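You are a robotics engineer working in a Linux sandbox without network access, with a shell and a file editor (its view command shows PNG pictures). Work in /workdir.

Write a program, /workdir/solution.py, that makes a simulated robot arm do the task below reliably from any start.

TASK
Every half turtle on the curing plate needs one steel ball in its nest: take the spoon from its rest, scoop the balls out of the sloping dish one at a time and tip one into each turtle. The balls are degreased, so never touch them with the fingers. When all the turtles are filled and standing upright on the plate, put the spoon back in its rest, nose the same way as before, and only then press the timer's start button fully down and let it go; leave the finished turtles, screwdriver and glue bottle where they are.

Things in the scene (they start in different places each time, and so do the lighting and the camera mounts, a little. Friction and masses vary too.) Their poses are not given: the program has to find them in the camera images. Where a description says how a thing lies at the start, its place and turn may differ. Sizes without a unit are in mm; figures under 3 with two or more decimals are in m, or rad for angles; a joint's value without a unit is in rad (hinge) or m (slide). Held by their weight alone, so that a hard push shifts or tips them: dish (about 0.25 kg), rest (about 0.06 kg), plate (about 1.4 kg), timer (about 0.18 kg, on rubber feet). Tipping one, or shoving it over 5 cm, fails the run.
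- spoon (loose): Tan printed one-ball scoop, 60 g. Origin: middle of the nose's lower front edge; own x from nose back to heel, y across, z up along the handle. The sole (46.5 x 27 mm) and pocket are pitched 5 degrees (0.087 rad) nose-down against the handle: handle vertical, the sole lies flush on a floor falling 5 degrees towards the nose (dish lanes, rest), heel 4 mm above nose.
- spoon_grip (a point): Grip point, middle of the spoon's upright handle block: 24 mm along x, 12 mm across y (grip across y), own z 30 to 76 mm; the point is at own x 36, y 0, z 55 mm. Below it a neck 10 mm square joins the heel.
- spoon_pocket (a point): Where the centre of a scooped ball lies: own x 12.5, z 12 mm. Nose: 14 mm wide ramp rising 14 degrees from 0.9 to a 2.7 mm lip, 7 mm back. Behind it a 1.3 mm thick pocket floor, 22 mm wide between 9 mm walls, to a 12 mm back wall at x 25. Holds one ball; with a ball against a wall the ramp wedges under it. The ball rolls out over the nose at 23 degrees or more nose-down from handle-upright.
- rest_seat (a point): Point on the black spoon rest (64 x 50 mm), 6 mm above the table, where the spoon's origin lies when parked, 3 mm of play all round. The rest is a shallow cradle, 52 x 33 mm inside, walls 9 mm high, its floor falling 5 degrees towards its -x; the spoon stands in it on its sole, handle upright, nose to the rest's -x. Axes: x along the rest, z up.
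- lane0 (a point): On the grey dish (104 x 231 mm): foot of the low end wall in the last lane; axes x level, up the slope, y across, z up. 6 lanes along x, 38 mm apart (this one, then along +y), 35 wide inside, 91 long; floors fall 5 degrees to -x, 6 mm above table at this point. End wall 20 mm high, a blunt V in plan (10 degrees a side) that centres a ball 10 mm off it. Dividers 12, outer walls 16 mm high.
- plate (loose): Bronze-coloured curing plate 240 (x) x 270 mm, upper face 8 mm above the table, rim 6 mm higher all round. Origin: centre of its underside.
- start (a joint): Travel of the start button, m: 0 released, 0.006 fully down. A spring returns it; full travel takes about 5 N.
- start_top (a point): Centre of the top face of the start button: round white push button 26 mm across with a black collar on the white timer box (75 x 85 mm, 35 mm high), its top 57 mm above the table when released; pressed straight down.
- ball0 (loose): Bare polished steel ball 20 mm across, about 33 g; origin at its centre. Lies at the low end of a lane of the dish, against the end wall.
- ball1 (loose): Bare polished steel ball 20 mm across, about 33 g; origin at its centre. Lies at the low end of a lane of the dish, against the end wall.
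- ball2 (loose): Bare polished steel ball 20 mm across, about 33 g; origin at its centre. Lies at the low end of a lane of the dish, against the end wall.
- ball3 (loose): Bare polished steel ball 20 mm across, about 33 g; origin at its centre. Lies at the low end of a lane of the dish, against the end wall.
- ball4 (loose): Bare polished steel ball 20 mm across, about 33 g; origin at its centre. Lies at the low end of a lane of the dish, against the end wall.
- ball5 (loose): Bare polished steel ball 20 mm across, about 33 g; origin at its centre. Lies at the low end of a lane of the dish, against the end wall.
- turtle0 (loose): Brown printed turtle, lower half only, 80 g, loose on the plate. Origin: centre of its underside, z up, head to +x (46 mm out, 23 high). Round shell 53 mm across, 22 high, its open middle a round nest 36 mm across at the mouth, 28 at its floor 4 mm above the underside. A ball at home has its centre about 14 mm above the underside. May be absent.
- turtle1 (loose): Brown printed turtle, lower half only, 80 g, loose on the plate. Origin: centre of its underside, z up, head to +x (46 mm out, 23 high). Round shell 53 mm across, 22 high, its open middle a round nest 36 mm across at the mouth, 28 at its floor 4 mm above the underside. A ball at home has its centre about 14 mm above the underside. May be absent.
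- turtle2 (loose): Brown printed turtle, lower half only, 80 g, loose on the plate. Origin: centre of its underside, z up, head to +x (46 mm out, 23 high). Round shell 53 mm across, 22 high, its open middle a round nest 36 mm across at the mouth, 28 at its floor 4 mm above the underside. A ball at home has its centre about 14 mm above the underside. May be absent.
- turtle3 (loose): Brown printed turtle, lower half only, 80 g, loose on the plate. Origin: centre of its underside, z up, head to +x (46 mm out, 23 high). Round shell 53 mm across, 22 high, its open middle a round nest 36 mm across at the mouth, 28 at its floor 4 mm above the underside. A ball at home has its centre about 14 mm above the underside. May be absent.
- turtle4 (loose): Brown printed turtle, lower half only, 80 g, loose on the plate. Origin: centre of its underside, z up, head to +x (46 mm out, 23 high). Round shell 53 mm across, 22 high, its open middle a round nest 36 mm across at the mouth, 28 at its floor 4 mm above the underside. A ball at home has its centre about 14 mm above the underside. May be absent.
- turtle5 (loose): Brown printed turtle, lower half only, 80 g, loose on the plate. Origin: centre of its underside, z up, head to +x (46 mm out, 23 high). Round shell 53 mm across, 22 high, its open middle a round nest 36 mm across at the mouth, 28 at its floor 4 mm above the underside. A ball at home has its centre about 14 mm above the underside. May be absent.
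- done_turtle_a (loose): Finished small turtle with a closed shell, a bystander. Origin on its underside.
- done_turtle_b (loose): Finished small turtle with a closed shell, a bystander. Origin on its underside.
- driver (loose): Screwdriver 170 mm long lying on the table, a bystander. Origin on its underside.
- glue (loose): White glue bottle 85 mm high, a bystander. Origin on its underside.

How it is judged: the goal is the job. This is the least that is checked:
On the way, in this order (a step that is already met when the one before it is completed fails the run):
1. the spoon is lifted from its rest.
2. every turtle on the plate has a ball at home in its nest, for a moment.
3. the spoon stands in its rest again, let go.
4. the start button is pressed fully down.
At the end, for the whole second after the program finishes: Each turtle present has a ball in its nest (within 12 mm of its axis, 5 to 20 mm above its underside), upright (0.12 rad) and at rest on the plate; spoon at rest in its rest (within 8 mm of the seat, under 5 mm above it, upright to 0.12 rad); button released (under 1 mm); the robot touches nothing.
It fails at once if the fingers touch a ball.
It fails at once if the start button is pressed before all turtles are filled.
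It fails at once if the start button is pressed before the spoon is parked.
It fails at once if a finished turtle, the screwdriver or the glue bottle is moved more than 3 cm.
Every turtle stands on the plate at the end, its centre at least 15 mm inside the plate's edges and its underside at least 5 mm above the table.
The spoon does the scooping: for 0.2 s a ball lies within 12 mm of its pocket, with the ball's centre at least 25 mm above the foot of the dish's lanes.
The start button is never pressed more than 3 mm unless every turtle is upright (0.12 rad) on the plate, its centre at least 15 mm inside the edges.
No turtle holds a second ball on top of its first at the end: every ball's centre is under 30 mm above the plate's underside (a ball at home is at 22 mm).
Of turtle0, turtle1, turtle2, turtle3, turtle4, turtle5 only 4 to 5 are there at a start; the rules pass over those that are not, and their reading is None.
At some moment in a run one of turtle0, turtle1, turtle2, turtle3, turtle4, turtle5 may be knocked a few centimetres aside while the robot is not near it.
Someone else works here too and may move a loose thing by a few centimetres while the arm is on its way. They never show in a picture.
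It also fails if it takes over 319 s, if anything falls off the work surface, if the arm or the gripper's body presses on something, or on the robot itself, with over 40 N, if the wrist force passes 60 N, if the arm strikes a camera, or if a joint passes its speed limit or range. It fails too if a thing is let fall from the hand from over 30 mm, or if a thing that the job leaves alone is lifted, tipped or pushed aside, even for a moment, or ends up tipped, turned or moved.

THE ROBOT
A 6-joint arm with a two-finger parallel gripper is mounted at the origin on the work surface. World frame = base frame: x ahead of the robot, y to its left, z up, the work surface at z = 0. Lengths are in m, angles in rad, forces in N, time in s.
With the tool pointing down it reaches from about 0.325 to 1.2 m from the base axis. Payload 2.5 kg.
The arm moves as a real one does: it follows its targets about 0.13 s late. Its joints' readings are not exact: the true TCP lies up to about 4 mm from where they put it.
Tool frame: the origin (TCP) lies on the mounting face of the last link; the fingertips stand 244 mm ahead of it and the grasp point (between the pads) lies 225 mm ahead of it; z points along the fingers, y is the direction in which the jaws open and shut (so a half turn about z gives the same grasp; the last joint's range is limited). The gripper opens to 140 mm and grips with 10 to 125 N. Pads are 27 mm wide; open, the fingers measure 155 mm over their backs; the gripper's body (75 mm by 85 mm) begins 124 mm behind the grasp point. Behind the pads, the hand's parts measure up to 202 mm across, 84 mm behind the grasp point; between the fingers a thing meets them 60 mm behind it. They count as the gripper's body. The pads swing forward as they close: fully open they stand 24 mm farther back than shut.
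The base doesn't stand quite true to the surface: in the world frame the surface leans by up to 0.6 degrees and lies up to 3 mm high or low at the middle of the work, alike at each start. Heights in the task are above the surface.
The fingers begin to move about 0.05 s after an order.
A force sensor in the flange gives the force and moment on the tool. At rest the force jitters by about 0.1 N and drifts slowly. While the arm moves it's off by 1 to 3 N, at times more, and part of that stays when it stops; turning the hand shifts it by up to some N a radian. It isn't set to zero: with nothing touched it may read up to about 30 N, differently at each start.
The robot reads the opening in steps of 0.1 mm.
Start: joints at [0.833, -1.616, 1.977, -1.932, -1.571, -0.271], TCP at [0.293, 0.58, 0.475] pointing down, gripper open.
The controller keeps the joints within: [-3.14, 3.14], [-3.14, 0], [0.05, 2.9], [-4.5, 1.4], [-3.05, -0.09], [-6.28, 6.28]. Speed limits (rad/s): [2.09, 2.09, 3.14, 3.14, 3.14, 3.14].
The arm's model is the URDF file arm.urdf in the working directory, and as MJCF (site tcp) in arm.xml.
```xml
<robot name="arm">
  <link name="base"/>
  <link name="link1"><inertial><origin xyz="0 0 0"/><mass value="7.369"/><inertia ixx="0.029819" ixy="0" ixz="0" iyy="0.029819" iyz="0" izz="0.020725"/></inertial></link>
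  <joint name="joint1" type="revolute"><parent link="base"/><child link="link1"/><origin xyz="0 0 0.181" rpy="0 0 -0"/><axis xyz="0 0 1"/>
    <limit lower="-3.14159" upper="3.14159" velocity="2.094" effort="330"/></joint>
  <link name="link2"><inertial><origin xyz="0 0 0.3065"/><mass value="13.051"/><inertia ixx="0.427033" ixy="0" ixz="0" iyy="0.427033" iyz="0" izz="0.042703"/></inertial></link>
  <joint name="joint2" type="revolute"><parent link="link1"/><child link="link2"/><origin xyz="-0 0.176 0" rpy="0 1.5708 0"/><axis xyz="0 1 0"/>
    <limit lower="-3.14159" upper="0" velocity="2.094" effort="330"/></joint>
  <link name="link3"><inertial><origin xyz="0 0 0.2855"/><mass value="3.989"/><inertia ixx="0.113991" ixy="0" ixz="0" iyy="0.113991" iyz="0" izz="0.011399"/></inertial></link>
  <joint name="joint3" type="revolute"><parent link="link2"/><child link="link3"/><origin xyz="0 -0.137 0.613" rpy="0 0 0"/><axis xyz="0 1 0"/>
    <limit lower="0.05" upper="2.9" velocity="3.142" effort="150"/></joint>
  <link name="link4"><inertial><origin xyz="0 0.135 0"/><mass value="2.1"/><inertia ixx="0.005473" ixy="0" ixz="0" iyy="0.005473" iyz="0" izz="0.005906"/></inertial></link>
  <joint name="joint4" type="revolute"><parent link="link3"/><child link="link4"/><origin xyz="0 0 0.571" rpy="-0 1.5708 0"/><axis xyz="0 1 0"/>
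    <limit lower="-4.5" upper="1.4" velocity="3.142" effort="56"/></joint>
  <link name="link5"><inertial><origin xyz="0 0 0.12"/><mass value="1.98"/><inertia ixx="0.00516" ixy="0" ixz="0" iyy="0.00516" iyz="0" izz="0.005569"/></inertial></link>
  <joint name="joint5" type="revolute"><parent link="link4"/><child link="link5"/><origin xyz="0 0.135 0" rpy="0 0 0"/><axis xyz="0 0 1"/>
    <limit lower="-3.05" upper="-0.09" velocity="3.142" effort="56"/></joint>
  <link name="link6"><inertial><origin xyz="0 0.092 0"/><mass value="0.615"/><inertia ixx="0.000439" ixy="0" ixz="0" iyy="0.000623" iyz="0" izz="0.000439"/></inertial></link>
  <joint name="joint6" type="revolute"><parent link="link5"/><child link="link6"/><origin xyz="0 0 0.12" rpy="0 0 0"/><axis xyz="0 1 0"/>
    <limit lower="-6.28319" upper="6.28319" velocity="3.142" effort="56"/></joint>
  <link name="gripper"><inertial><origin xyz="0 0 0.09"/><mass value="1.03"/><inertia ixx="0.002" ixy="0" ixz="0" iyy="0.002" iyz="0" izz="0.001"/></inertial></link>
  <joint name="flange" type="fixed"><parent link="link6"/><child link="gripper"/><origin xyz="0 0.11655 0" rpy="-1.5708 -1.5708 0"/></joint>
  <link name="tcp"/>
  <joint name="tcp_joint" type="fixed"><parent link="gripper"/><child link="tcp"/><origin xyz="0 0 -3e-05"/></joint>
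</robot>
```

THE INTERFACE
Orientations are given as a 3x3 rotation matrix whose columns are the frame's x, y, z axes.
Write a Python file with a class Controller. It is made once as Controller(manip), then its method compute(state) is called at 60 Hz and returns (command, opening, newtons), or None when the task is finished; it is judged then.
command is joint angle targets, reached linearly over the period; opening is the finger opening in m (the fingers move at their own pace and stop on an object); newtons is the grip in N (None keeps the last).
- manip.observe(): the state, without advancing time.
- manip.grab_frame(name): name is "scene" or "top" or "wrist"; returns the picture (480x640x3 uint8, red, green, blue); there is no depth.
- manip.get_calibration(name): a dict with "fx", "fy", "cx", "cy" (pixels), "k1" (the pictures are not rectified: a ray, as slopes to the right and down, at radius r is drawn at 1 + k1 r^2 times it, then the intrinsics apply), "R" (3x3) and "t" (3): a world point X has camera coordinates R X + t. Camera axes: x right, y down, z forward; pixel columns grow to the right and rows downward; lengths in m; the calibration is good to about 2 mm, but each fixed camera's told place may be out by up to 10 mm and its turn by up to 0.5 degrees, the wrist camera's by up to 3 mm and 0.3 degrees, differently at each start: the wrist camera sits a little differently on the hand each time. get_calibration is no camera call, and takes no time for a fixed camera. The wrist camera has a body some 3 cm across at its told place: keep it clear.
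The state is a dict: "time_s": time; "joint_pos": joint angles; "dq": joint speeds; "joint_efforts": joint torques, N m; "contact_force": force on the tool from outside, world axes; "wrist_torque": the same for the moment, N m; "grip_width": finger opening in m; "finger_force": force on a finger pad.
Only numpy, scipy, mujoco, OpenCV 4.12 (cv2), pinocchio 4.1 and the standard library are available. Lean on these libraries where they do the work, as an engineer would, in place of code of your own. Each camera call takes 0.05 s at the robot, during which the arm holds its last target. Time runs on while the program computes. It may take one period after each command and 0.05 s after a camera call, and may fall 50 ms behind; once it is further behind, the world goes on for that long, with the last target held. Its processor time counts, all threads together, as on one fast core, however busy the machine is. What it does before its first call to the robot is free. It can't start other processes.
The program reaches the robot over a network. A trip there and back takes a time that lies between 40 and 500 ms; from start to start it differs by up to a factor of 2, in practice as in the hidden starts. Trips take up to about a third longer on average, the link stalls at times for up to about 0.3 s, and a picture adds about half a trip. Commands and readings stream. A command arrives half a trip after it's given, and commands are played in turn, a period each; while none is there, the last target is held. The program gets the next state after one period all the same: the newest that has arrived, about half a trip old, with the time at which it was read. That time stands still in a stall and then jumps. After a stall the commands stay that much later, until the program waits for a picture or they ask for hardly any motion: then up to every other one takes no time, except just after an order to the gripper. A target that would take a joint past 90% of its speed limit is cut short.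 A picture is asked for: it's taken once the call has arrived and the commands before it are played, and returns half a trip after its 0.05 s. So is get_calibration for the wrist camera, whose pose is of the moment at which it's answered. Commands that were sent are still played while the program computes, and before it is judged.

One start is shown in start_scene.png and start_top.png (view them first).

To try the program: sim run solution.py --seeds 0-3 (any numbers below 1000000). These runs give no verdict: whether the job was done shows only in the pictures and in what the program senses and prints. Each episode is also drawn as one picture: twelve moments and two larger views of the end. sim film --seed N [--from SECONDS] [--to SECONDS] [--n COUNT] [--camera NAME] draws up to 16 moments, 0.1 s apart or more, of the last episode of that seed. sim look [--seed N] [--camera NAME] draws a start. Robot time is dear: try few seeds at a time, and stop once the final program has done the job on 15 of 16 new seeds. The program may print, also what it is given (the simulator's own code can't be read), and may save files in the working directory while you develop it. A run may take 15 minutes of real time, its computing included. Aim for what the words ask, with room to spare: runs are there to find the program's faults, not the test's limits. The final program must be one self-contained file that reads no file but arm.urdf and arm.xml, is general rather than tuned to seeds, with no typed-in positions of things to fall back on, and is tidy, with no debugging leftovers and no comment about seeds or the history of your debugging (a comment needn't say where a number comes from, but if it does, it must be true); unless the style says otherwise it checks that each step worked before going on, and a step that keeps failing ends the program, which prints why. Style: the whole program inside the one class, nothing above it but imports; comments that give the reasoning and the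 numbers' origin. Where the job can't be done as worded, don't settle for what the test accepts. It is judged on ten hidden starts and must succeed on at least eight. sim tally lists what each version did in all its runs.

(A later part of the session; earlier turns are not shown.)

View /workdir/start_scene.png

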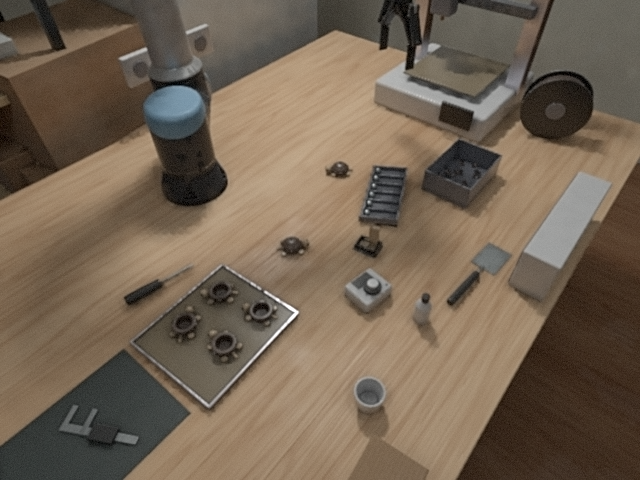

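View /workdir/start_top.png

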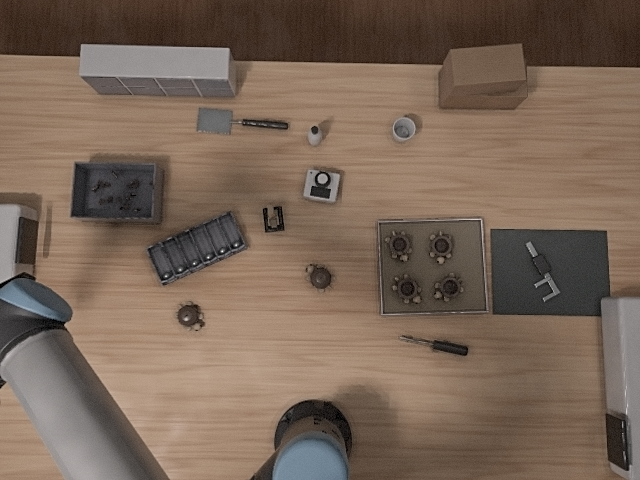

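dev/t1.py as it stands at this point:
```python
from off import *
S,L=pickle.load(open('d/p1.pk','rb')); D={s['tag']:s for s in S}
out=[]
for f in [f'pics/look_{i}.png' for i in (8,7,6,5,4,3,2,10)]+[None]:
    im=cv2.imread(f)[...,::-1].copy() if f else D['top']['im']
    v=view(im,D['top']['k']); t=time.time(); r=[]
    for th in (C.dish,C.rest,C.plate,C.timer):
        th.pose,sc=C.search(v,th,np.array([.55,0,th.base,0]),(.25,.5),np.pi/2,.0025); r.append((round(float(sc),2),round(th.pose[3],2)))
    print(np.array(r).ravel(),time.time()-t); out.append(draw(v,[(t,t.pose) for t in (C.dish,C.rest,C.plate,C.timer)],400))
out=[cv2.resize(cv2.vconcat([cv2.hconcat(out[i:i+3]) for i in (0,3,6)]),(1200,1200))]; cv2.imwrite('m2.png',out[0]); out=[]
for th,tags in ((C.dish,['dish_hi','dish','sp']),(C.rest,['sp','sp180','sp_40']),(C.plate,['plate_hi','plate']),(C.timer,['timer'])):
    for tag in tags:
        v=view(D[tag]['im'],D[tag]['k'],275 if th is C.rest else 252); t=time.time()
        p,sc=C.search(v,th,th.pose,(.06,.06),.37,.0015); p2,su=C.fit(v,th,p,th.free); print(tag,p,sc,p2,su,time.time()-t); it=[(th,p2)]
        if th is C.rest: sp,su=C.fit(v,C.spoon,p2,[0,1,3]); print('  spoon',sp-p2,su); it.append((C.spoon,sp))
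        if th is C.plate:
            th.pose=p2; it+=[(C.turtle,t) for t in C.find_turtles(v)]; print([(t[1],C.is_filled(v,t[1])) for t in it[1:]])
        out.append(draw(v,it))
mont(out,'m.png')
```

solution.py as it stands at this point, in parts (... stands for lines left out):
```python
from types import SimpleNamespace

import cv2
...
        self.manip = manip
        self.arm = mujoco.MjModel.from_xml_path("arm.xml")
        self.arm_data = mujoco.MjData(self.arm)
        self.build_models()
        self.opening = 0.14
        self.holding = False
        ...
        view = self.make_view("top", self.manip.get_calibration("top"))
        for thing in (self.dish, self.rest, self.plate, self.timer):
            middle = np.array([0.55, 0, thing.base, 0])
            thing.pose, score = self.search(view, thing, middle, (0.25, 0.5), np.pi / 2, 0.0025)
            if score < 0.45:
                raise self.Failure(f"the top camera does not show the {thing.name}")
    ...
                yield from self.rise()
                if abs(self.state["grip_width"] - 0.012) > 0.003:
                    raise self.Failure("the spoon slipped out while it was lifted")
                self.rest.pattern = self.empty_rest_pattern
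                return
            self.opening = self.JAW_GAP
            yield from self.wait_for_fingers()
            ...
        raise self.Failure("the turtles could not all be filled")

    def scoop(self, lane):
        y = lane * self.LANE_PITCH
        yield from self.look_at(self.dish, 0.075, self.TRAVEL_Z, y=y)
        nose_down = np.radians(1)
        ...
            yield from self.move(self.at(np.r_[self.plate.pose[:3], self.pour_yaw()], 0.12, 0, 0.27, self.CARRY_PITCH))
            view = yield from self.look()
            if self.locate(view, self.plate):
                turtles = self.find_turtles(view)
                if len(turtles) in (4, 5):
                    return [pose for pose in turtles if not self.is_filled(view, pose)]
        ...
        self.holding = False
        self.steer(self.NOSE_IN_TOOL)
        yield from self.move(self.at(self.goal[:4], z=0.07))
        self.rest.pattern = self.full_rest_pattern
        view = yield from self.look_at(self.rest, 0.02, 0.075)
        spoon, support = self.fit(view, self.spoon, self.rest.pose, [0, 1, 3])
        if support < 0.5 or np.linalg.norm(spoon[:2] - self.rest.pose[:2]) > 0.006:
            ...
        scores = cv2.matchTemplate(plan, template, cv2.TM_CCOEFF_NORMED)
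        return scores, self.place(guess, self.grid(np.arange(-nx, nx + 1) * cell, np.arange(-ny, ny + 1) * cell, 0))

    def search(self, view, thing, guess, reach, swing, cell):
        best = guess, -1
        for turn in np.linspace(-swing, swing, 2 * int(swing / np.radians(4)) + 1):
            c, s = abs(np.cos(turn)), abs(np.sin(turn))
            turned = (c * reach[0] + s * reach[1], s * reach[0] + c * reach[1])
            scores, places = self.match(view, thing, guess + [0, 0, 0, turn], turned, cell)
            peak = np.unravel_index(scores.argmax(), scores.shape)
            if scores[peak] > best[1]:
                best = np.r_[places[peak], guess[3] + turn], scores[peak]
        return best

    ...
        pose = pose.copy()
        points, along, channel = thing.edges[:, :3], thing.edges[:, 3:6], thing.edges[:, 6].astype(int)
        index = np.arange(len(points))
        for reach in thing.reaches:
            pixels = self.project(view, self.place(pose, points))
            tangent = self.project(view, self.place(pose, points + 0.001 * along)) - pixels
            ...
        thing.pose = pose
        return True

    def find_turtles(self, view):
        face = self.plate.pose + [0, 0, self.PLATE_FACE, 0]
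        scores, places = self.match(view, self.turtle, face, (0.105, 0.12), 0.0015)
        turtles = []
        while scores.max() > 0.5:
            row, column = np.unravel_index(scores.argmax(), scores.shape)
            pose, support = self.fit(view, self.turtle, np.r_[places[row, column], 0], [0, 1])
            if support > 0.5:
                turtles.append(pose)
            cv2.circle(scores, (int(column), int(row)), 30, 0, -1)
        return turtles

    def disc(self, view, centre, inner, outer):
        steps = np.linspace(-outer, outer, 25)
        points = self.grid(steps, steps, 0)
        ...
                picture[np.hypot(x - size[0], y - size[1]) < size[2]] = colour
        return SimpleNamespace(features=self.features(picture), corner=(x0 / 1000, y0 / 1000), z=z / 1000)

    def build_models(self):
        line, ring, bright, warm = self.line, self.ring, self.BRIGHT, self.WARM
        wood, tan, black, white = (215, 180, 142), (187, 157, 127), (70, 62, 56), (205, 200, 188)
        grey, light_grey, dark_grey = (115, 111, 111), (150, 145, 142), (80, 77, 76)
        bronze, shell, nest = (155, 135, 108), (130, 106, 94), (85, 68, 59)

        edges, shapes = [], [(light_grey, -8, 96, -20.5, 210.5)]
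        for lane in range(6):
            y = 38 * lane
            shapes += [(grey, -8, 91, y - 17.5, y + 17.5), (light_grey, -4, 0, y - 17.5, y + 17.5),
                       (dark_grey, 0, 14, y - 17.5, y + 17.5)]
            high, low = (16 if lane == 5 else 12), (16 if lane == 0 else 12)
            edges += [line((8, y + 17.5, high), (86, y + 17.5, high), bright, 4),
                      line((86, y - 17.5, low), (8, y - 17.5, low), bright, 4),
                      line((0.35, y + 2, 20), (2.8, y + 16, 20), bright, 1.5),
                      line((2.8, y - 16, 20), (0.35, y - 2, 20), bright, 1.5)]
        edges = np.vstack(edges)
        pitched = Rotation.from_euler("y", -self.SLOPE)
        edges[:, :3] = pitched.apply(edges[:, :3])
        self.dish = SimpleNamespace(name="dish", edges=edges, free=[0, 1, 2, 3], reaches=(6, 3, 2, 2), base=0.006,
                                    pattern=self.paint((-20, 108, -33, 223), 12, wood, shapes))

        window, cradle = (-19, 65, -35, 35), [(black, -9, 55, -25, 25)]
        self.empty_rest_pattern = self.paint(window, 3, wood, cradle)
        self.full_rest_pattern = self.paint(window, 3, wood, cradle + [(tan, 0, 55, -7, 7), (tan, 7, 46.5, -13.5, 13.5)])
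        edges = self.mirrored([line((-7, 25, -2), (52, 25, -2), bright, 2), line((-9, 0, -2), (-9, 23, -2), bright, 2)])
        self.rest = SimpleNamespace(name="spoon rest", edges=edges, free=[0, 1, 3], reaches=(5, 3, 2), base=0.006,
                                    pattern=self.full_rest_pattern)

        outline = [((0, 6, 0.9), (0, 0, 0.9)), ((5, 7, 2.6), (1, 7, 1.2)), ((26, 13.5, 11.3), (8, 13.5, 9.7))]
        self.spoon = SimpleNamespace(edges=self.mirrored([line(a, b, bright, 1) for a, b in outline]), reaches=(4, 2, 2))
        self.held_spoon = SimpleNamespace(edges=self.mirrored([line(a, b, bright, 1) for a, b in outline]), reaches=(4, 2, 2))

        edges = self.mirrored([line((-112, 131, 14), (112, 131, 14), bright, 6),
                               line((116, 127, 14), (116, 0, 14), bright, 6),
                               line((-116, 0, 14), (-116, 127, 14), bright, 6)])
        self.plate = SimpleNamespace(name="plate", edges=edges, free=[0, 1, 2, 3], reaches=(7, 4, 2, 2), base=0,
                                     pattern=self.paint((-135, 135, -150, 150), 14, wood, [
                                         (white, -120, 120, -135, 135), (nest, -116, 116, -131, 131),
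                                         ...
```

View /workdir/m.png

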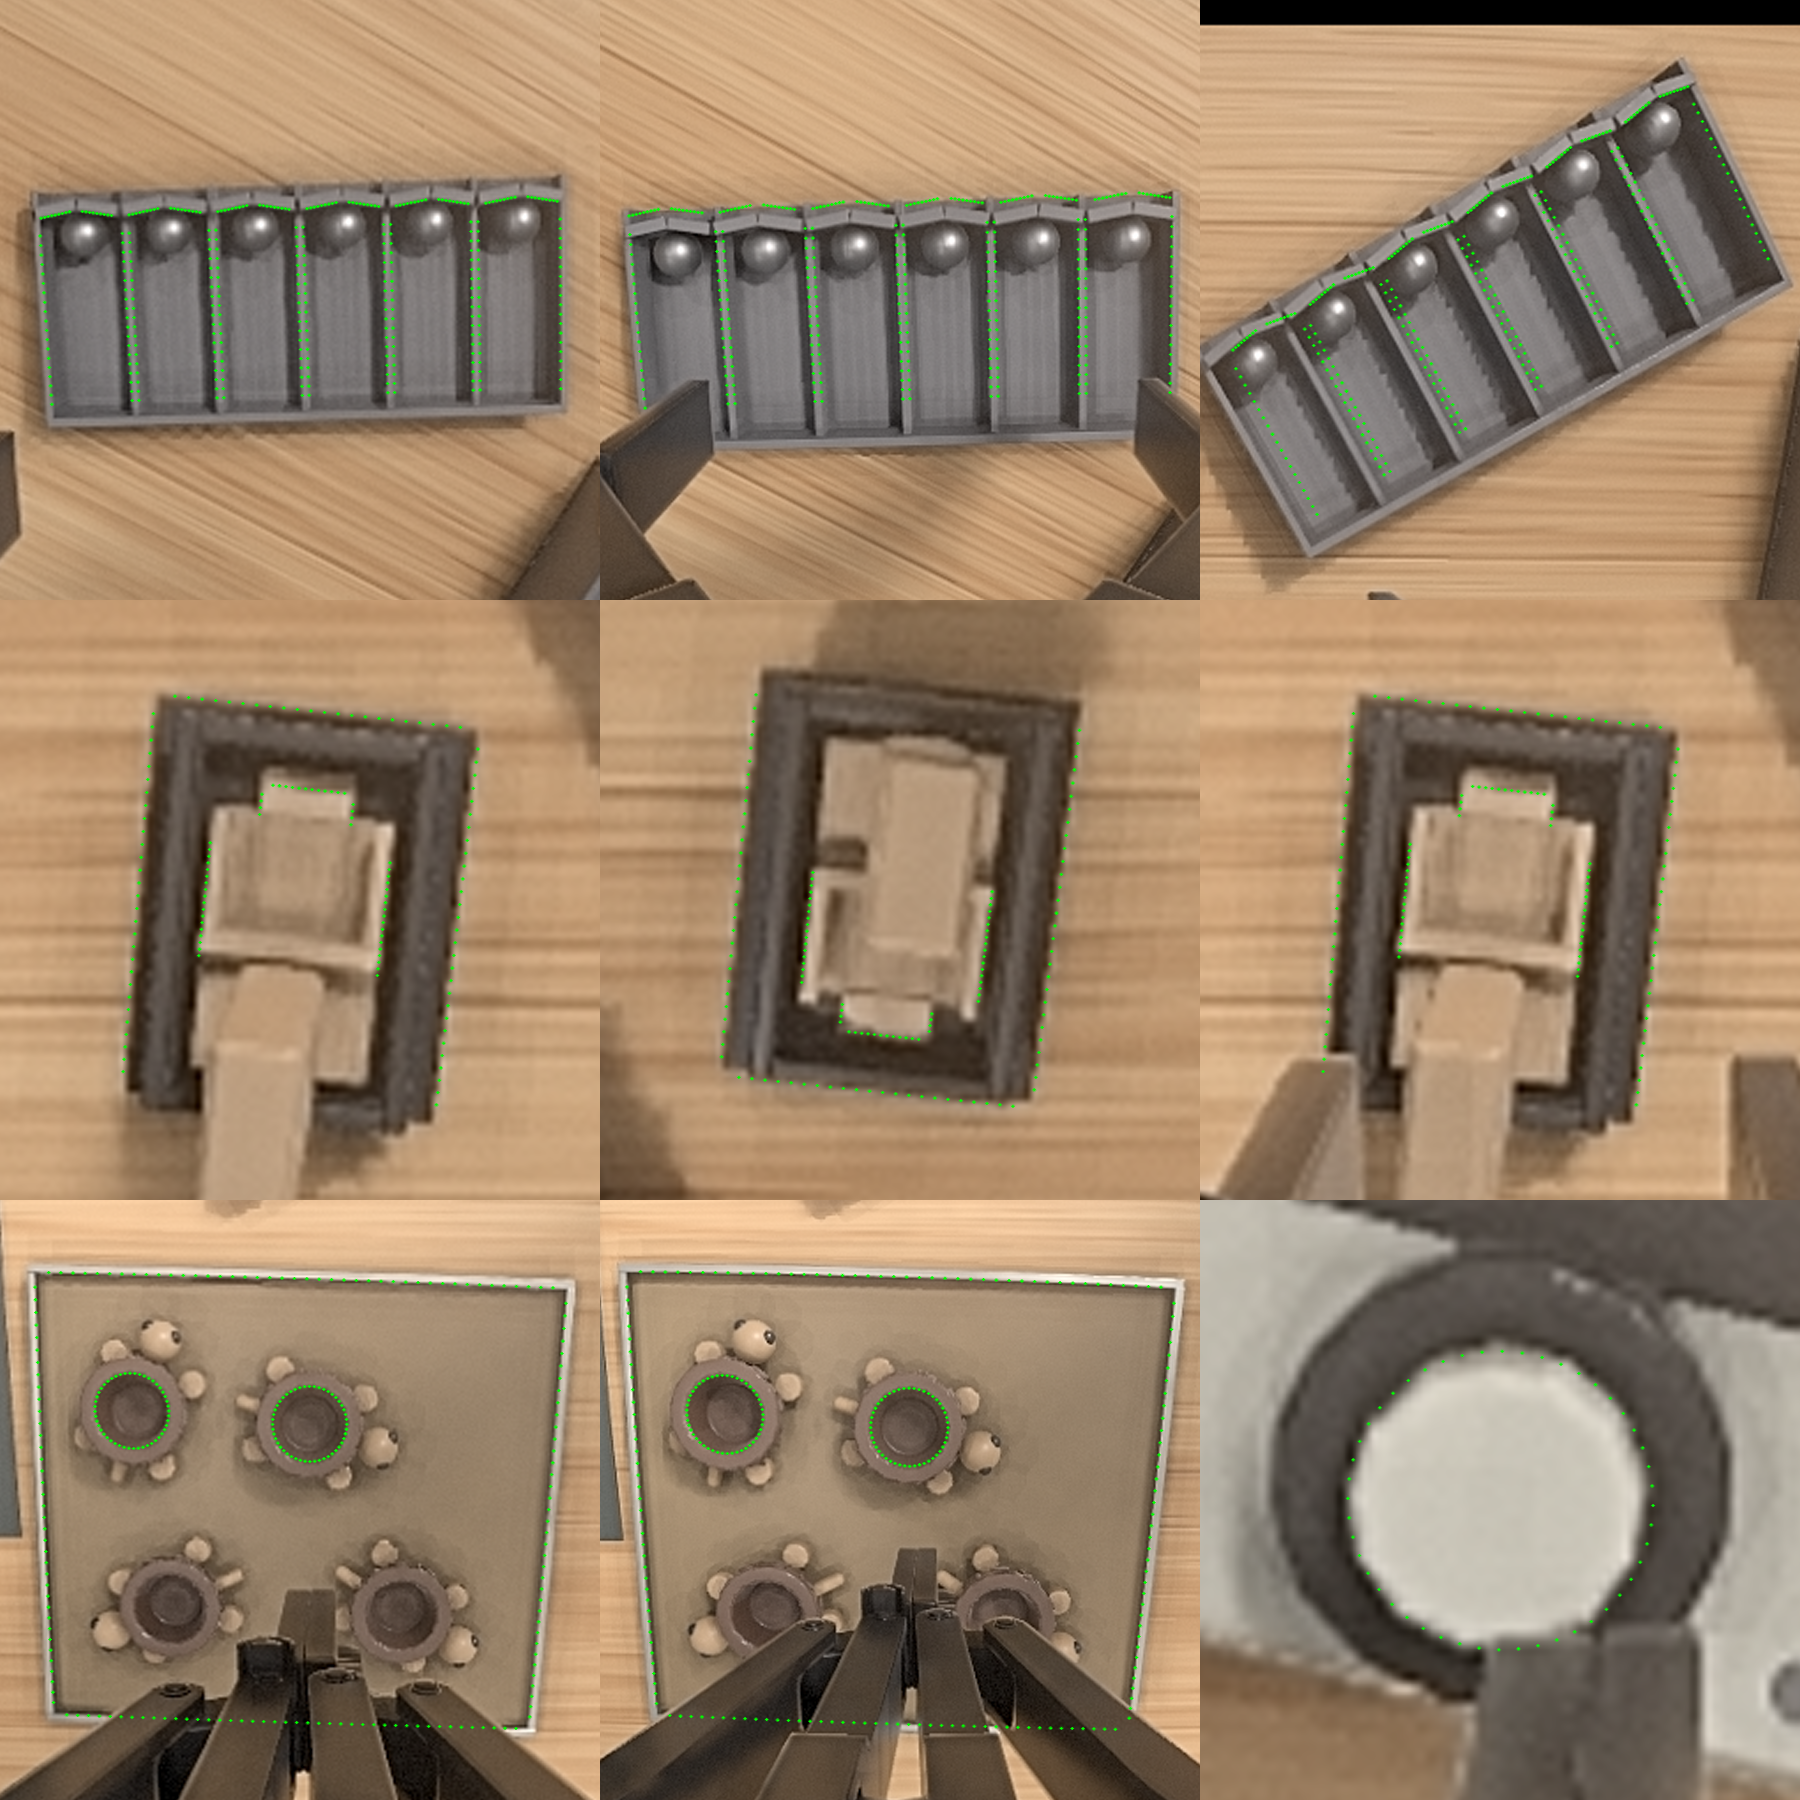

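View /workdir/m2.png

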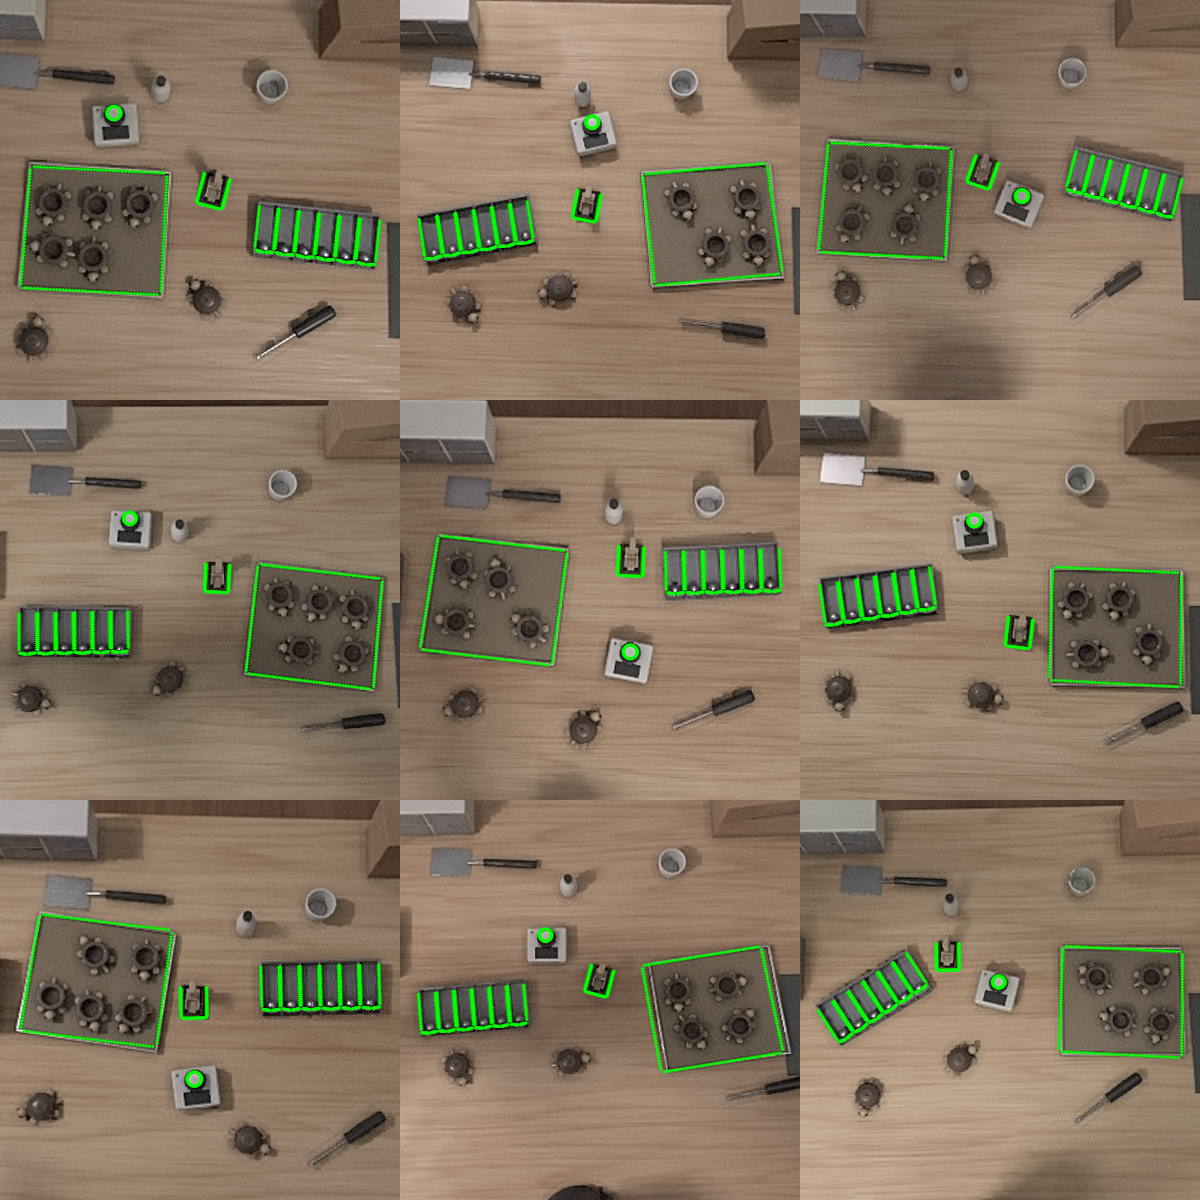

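```bash
cd /workdir; cat > dev/ed.py <<'E'
import re
def method(s,name,new):
    m=re.search(r'(    @staticmethod\n)?    def %s\(.*?(?=\n    (def |@|# ---)|\Z)'%name,s,re.S)
    return s[:m.start()]+new.strip('\n')+('\n' if new else '')+s[m.end()+(0 if new else 1):]
E
python - <<'E'
import sys; sys.path.insert(0,'dev')
from ed import method
s=open('solution.py').read()
s=method(s,'match','''
    def match(self, view, edges, guess, reach, turns, cell):
        nx, ny = (int(r / cell) for r in reach)
        border = int(np.hypot(edges[:, 0], edges[:, 1]).max() / cell) + 2
        xs, ys = np.arange(-nx - border, nx + border + 1) * cell, np.arange(-ny - border, ny + border + 1) * cell
        pixels = self.project(view, guess[:3] + self.grid(xs, ys, edges[:, 2].mean()))
        plan = self.sample(view.features, pixels)
        clear = cv2.erode(self.sample(view.clear, pixels), None)
        dx, dy = (cv2.Sobel(plan, cv2.CV_32F, *order, scale=0.25) for order in ((1, 0), (0, 1)))

        @cache
        def response(sector, channel):
            c, s = float(np.cos(sector * np.pi / 8)), float(np.sin(sector * np.pi / 8))
            gx, gy = dx[..., channel], dy[..., channel]
            across = np.clip((c * gx + s * gy - np.abs(c * gy - s * gx)) / 0.1, 0, 1) * clear
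            return (across + 2 * cv2.dilate(across, None)) / 3

        scores = np.zeros((len(turns), 2 * ny + 1, 2 * nx + 1), np.float32)
        for score, turn in zip(scores, turns):
            cells = np.rint(self.place(np.array([0, 0, 0, guess[3] + turn]), edges[:, :3]) / cell).astype(int) + border
            sectors = np.rint((np.arctan2(edges[:, 3], -edges[:, 4]) + guess[3] + turn) * 8 / np.pi).astype(int) % 16
            for (x, y, _), sector, channel in zip(cells.tolist(), sectors.tolist(), edges[:, 6].astype(int).tolist()):
                score += response(sector, channel)[y:y + 2 * ny + 1, x:x + 2 * nx + 1]
        return scores / len(edges), guess[:3] + self.grid(xs[border:-border], ys[border:-border], 0)
''')
s=method(s,'search','''
    def search(self, view, thing, guess, reach, swing, cell):
        edges = np.vstack([thing.edges[::2], thing.outline])
        step = 1.5 * cell / np.hypot(edges[:, 0], edges[:, 1]).max()
        turns = np.arange(-int(swing / step), int(swing / step) + 1) * step
        scores, places = self.match(view, edges, guess, reach, turns, cell)
        turn, row, column = np.unravel_index(scores.argmax(), scores.shape)
        return np.r_[places[row, column], guess[3] + turns[turn]], scores.max()
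''')
s=method(s,'find_turtles','''
    def find_turtles(self, view):
        face = self.plate.pose + [0, 0, self.PLATE_FACE, 0]
        (scores,), places = self.match(view, np.vstack([self.turtle.edges, self.turtle.outline]), face, (0.14, 0.14), [0], 0.0015)
        turtles = []
        while scores.max() > 0.45:
            row, column = np.unravel_index(scores.argmax(), scores.shape)
            pose, support = self.fit(view, self.turtle, np.r_[places[row, column], 0], [0, 1])
            if support > 0.5:
                turtles.append(pose)
            cv2.circle(scores, (int(column), int(row)), 30, 0, -1)
        return turtles
''')
s=method(s,'paint','''
    def box(self, x0, x1, y0, y1, z, sense, channel, spacing):
        corners = [(x0, y0, z), (x1, y0, z), (x1, y1, z), (x0, y1, z)][::sense]
        return np.vstack([self.line(corners[k - 1], corners[k], channel, spacing) for k in range(4)])
''')
s=method(s,'build_models','''
    def build_models(self):
        line, ring, box, bright, warm = self.line, self.ring, self.box, self.BRIGHT, self.WARM
        inside, outside = 1, -1

        edges, backs = [], []
        for lane in range(6):
            y = 38 * (lane - 2.5)
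            high, low = (16 if lane == 5 else 12), (16 if lane == 0 else 12)
            edges += [line((8, y + 17.5, high), (86, y + 17.5, high), bright, 5),
                      line((86, y - 17.5, low), (8, y - 17.5, low), bright, 5),
                      line((0.35, y + 2, 20), (2.8, y + 16, 20), bright, 1.5),
                      line((2.8, y - 16, 20), (0.35, y - 2, 20), bright, 1.5)]
        edges = np.vstack(edges)
        edges[:, :3] = Rotation.from_euler("y", -self.SLOPE).apply(edges[:, :3])
        self.dish = SimpleNamespace(name="dish", edges=edges, free=[0, 1, 2, 3], base=0.006,
                                    outline=box(-9, 95, -115.5, 115.5, 16, outside, warm, 6))

        nose_and_walls = [((0, 6, 0.9), (0, 0, 0.9)), ((5, 7, 2.6), (1, 7, 1.2)), ((6.3, 13, 6), (6.3, 8.5, 6)),
                          ((26, 13.5, 11.3), (8, 13.5, 9.7))]
        self.spoon = SimpleNamespace(edges=self.mirrored([line(a, b, bright, 1) for a, b in nose_and_walls]))
        self.held_spoon = SimpleNamespace(edges=self.mirrored([line(a, b, warm, 1) for a, b in nose_and_walls]))

        edges = self.mirrored([line((-7, 25, -2), (52, 25, -2), bright, 2), line((-9, 0, -2), (-9, 23, -2), bright, 2)])
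        self.rest = SimpleNamespace(name="spoon rest", edges=edges, free=[0, 1, 3], base=0.006,
                                    outline=np.vstack([self.spoon.edges[::2], line((55, 23, 0), (55, -23, 0), bright, 4)]))

        self.plate = SimpleNamespace(name="plate", edges=box(-116, 116, -131, 131, 14, outside, bright, 5),
                                     free=[0, 1, 2, 3], base=0, outline=box(-120, 120, -135, 135, 14, outside, warm, 20))

        self.turtle = SimpleNamespace(edges=ring(18, 22, outside, bright), outline=ring(25.5, 22, outside, self.GREEN))

        self.timer = SimpleNamespace(name="timer", edges=ring(13, 57, inside, bright), free=[0, 1], base=0,
                                     outline=np.vstack([ring(20, 42, outside, bright)[::2],
                                                        box(-47, -21, -25, 25, 35, outside, bright, 5),
                                                        box(-53.5, 21.5, -42.5, 42.5, 35, outside, warm, 8)]))
''')
s=s.replace("from types","from functools import cache\nfrom types").replace("thing.reaches","(4, 2, 2)")
s=s.replace("                self.rest.pattern = self.empty_rest_pattern\n","").replace("        self.rest.pattern = self.full_rest_pattern\n","")
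s=s.replace("y = lane * self.LANE_PITCH","y = (lane - 2.5) * self.LANE_PITCH").replace("np.pi / 2, 0.0025","np.pi / 2, 0.003")
open('solution.py','w').write(s)
E
sed -i 's/,.0025)/,.003)/' dev/t1.py; python dev/t1.py
```

View /workdir/m.png

View /workdir/m2.png

```text
[ 0.82 -0.12  0.93 -0.15  0.95 -0.08  0.91  0.07] 4.633995771408081
[ 0.81  0.18  0.93 -0.15  0.96  0.05  0.91  0.27] 3.2273759841918945
[ 0.78 -0.27  0.92 -0.31  0.94 -0.08  0.94 -0.41] 3.5939102172851562
[ 0.84 -0.03  0.94 -0.08  0.91 -0.16  0.93 -0.07] 5.04297947883606
[ 0.81  0.03  0.94 -0.08  0.89 -0.13  0.94 -0.21] 3.56927752494812
[ 0.84  0.12  0.94 -0.08  0.93 -0.05  0.94  0.07] 3.719426393508911
[ 0.9   0.    0.93 -0.08  0.97 -0.18  0.94  0.07] 2.965632200241089
[ 0.84  0.09  0.91 -0.31  0.88  0.13  0.93  0.  ] 3.9537346363067627
[ 0.83  0.52  0.93 -0.08  0.94 -0.03  0.94 -0.27] 3.261399507522583
dish_hi [0.496  0.2235 0.006  0.5334] 0.828593 [0.4973 0.2234 0.0049 0.5316] 0.9719298245614035 0.2827727794647217
dish [0.496  0.222  0.006  0.5334] 0.6552996 [0.4972 0.2225 0.0046 0.5309] 1.0 0.21430563926696777
sp [0.499  0.222  0.006  0.5334] 0.94349295 [0.4988 0.2214 0.0065 0.5316] 1.0 0.18845033645629883
sp [ 0.604   0.0855  0.006  -0.1147] 0.9230635 [ 0.6048  0.0853  0.006  -0.1088] 1.0 0.061434268951416016
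  spoon [-0.0002 -0.0001  0.      0.0001] 0.890625
sp180 [ 0.601   0.0885  0.006  -0.1147] 0.98204297 [ 0.6005  0.0881  0.006  -0.1059] 0.9875 0.07949709892272949
  spoon [ 0.0007 -0.0002  0.     -0.0009] 0.9375
sp_40 [ 0.604   0.0855  0.006  -0.1147] 0.90642595 [ 0.6048  0.0854  0.006  -0.1094] 0.9875 0.07836651802062988
  spoon [-0.     -0.0001  0.      0.002 ] 0.953125
plate_hi [ 0.52   -0.3     0.     -0.0388] 0.57367575 [ 0.5198 -0.2995 -0.0018 -0.031 ] 1.0 0.28536272048950195
[(array([ 0.4672, -0.3776,  0.0062,  0.    ]), np.False_), (array([ 0.4738, -0.2913,  0.0062,  0.    ]), np.False_)]
plate [ 0.5183 -0.2995 -0.0018 -0.031 ] 0.5316723 [ 0.5191 -0.2997 -0.0021 -0.0312] 1.0 0.27907299995422363
[(array([ 0.473 , -0.2916,  0.0059,  0.    ]), np.False_), (array([ 0.4667, -0.3778,  0.0059,  0.    ]), np.False_)]
timer [ 0.5575 -0.03    0.     -0.2737] 0.76819223 [ 0.5551 -0.0284  0.     -0.2737] 0.8235294117647058 0.09410238265991211
```

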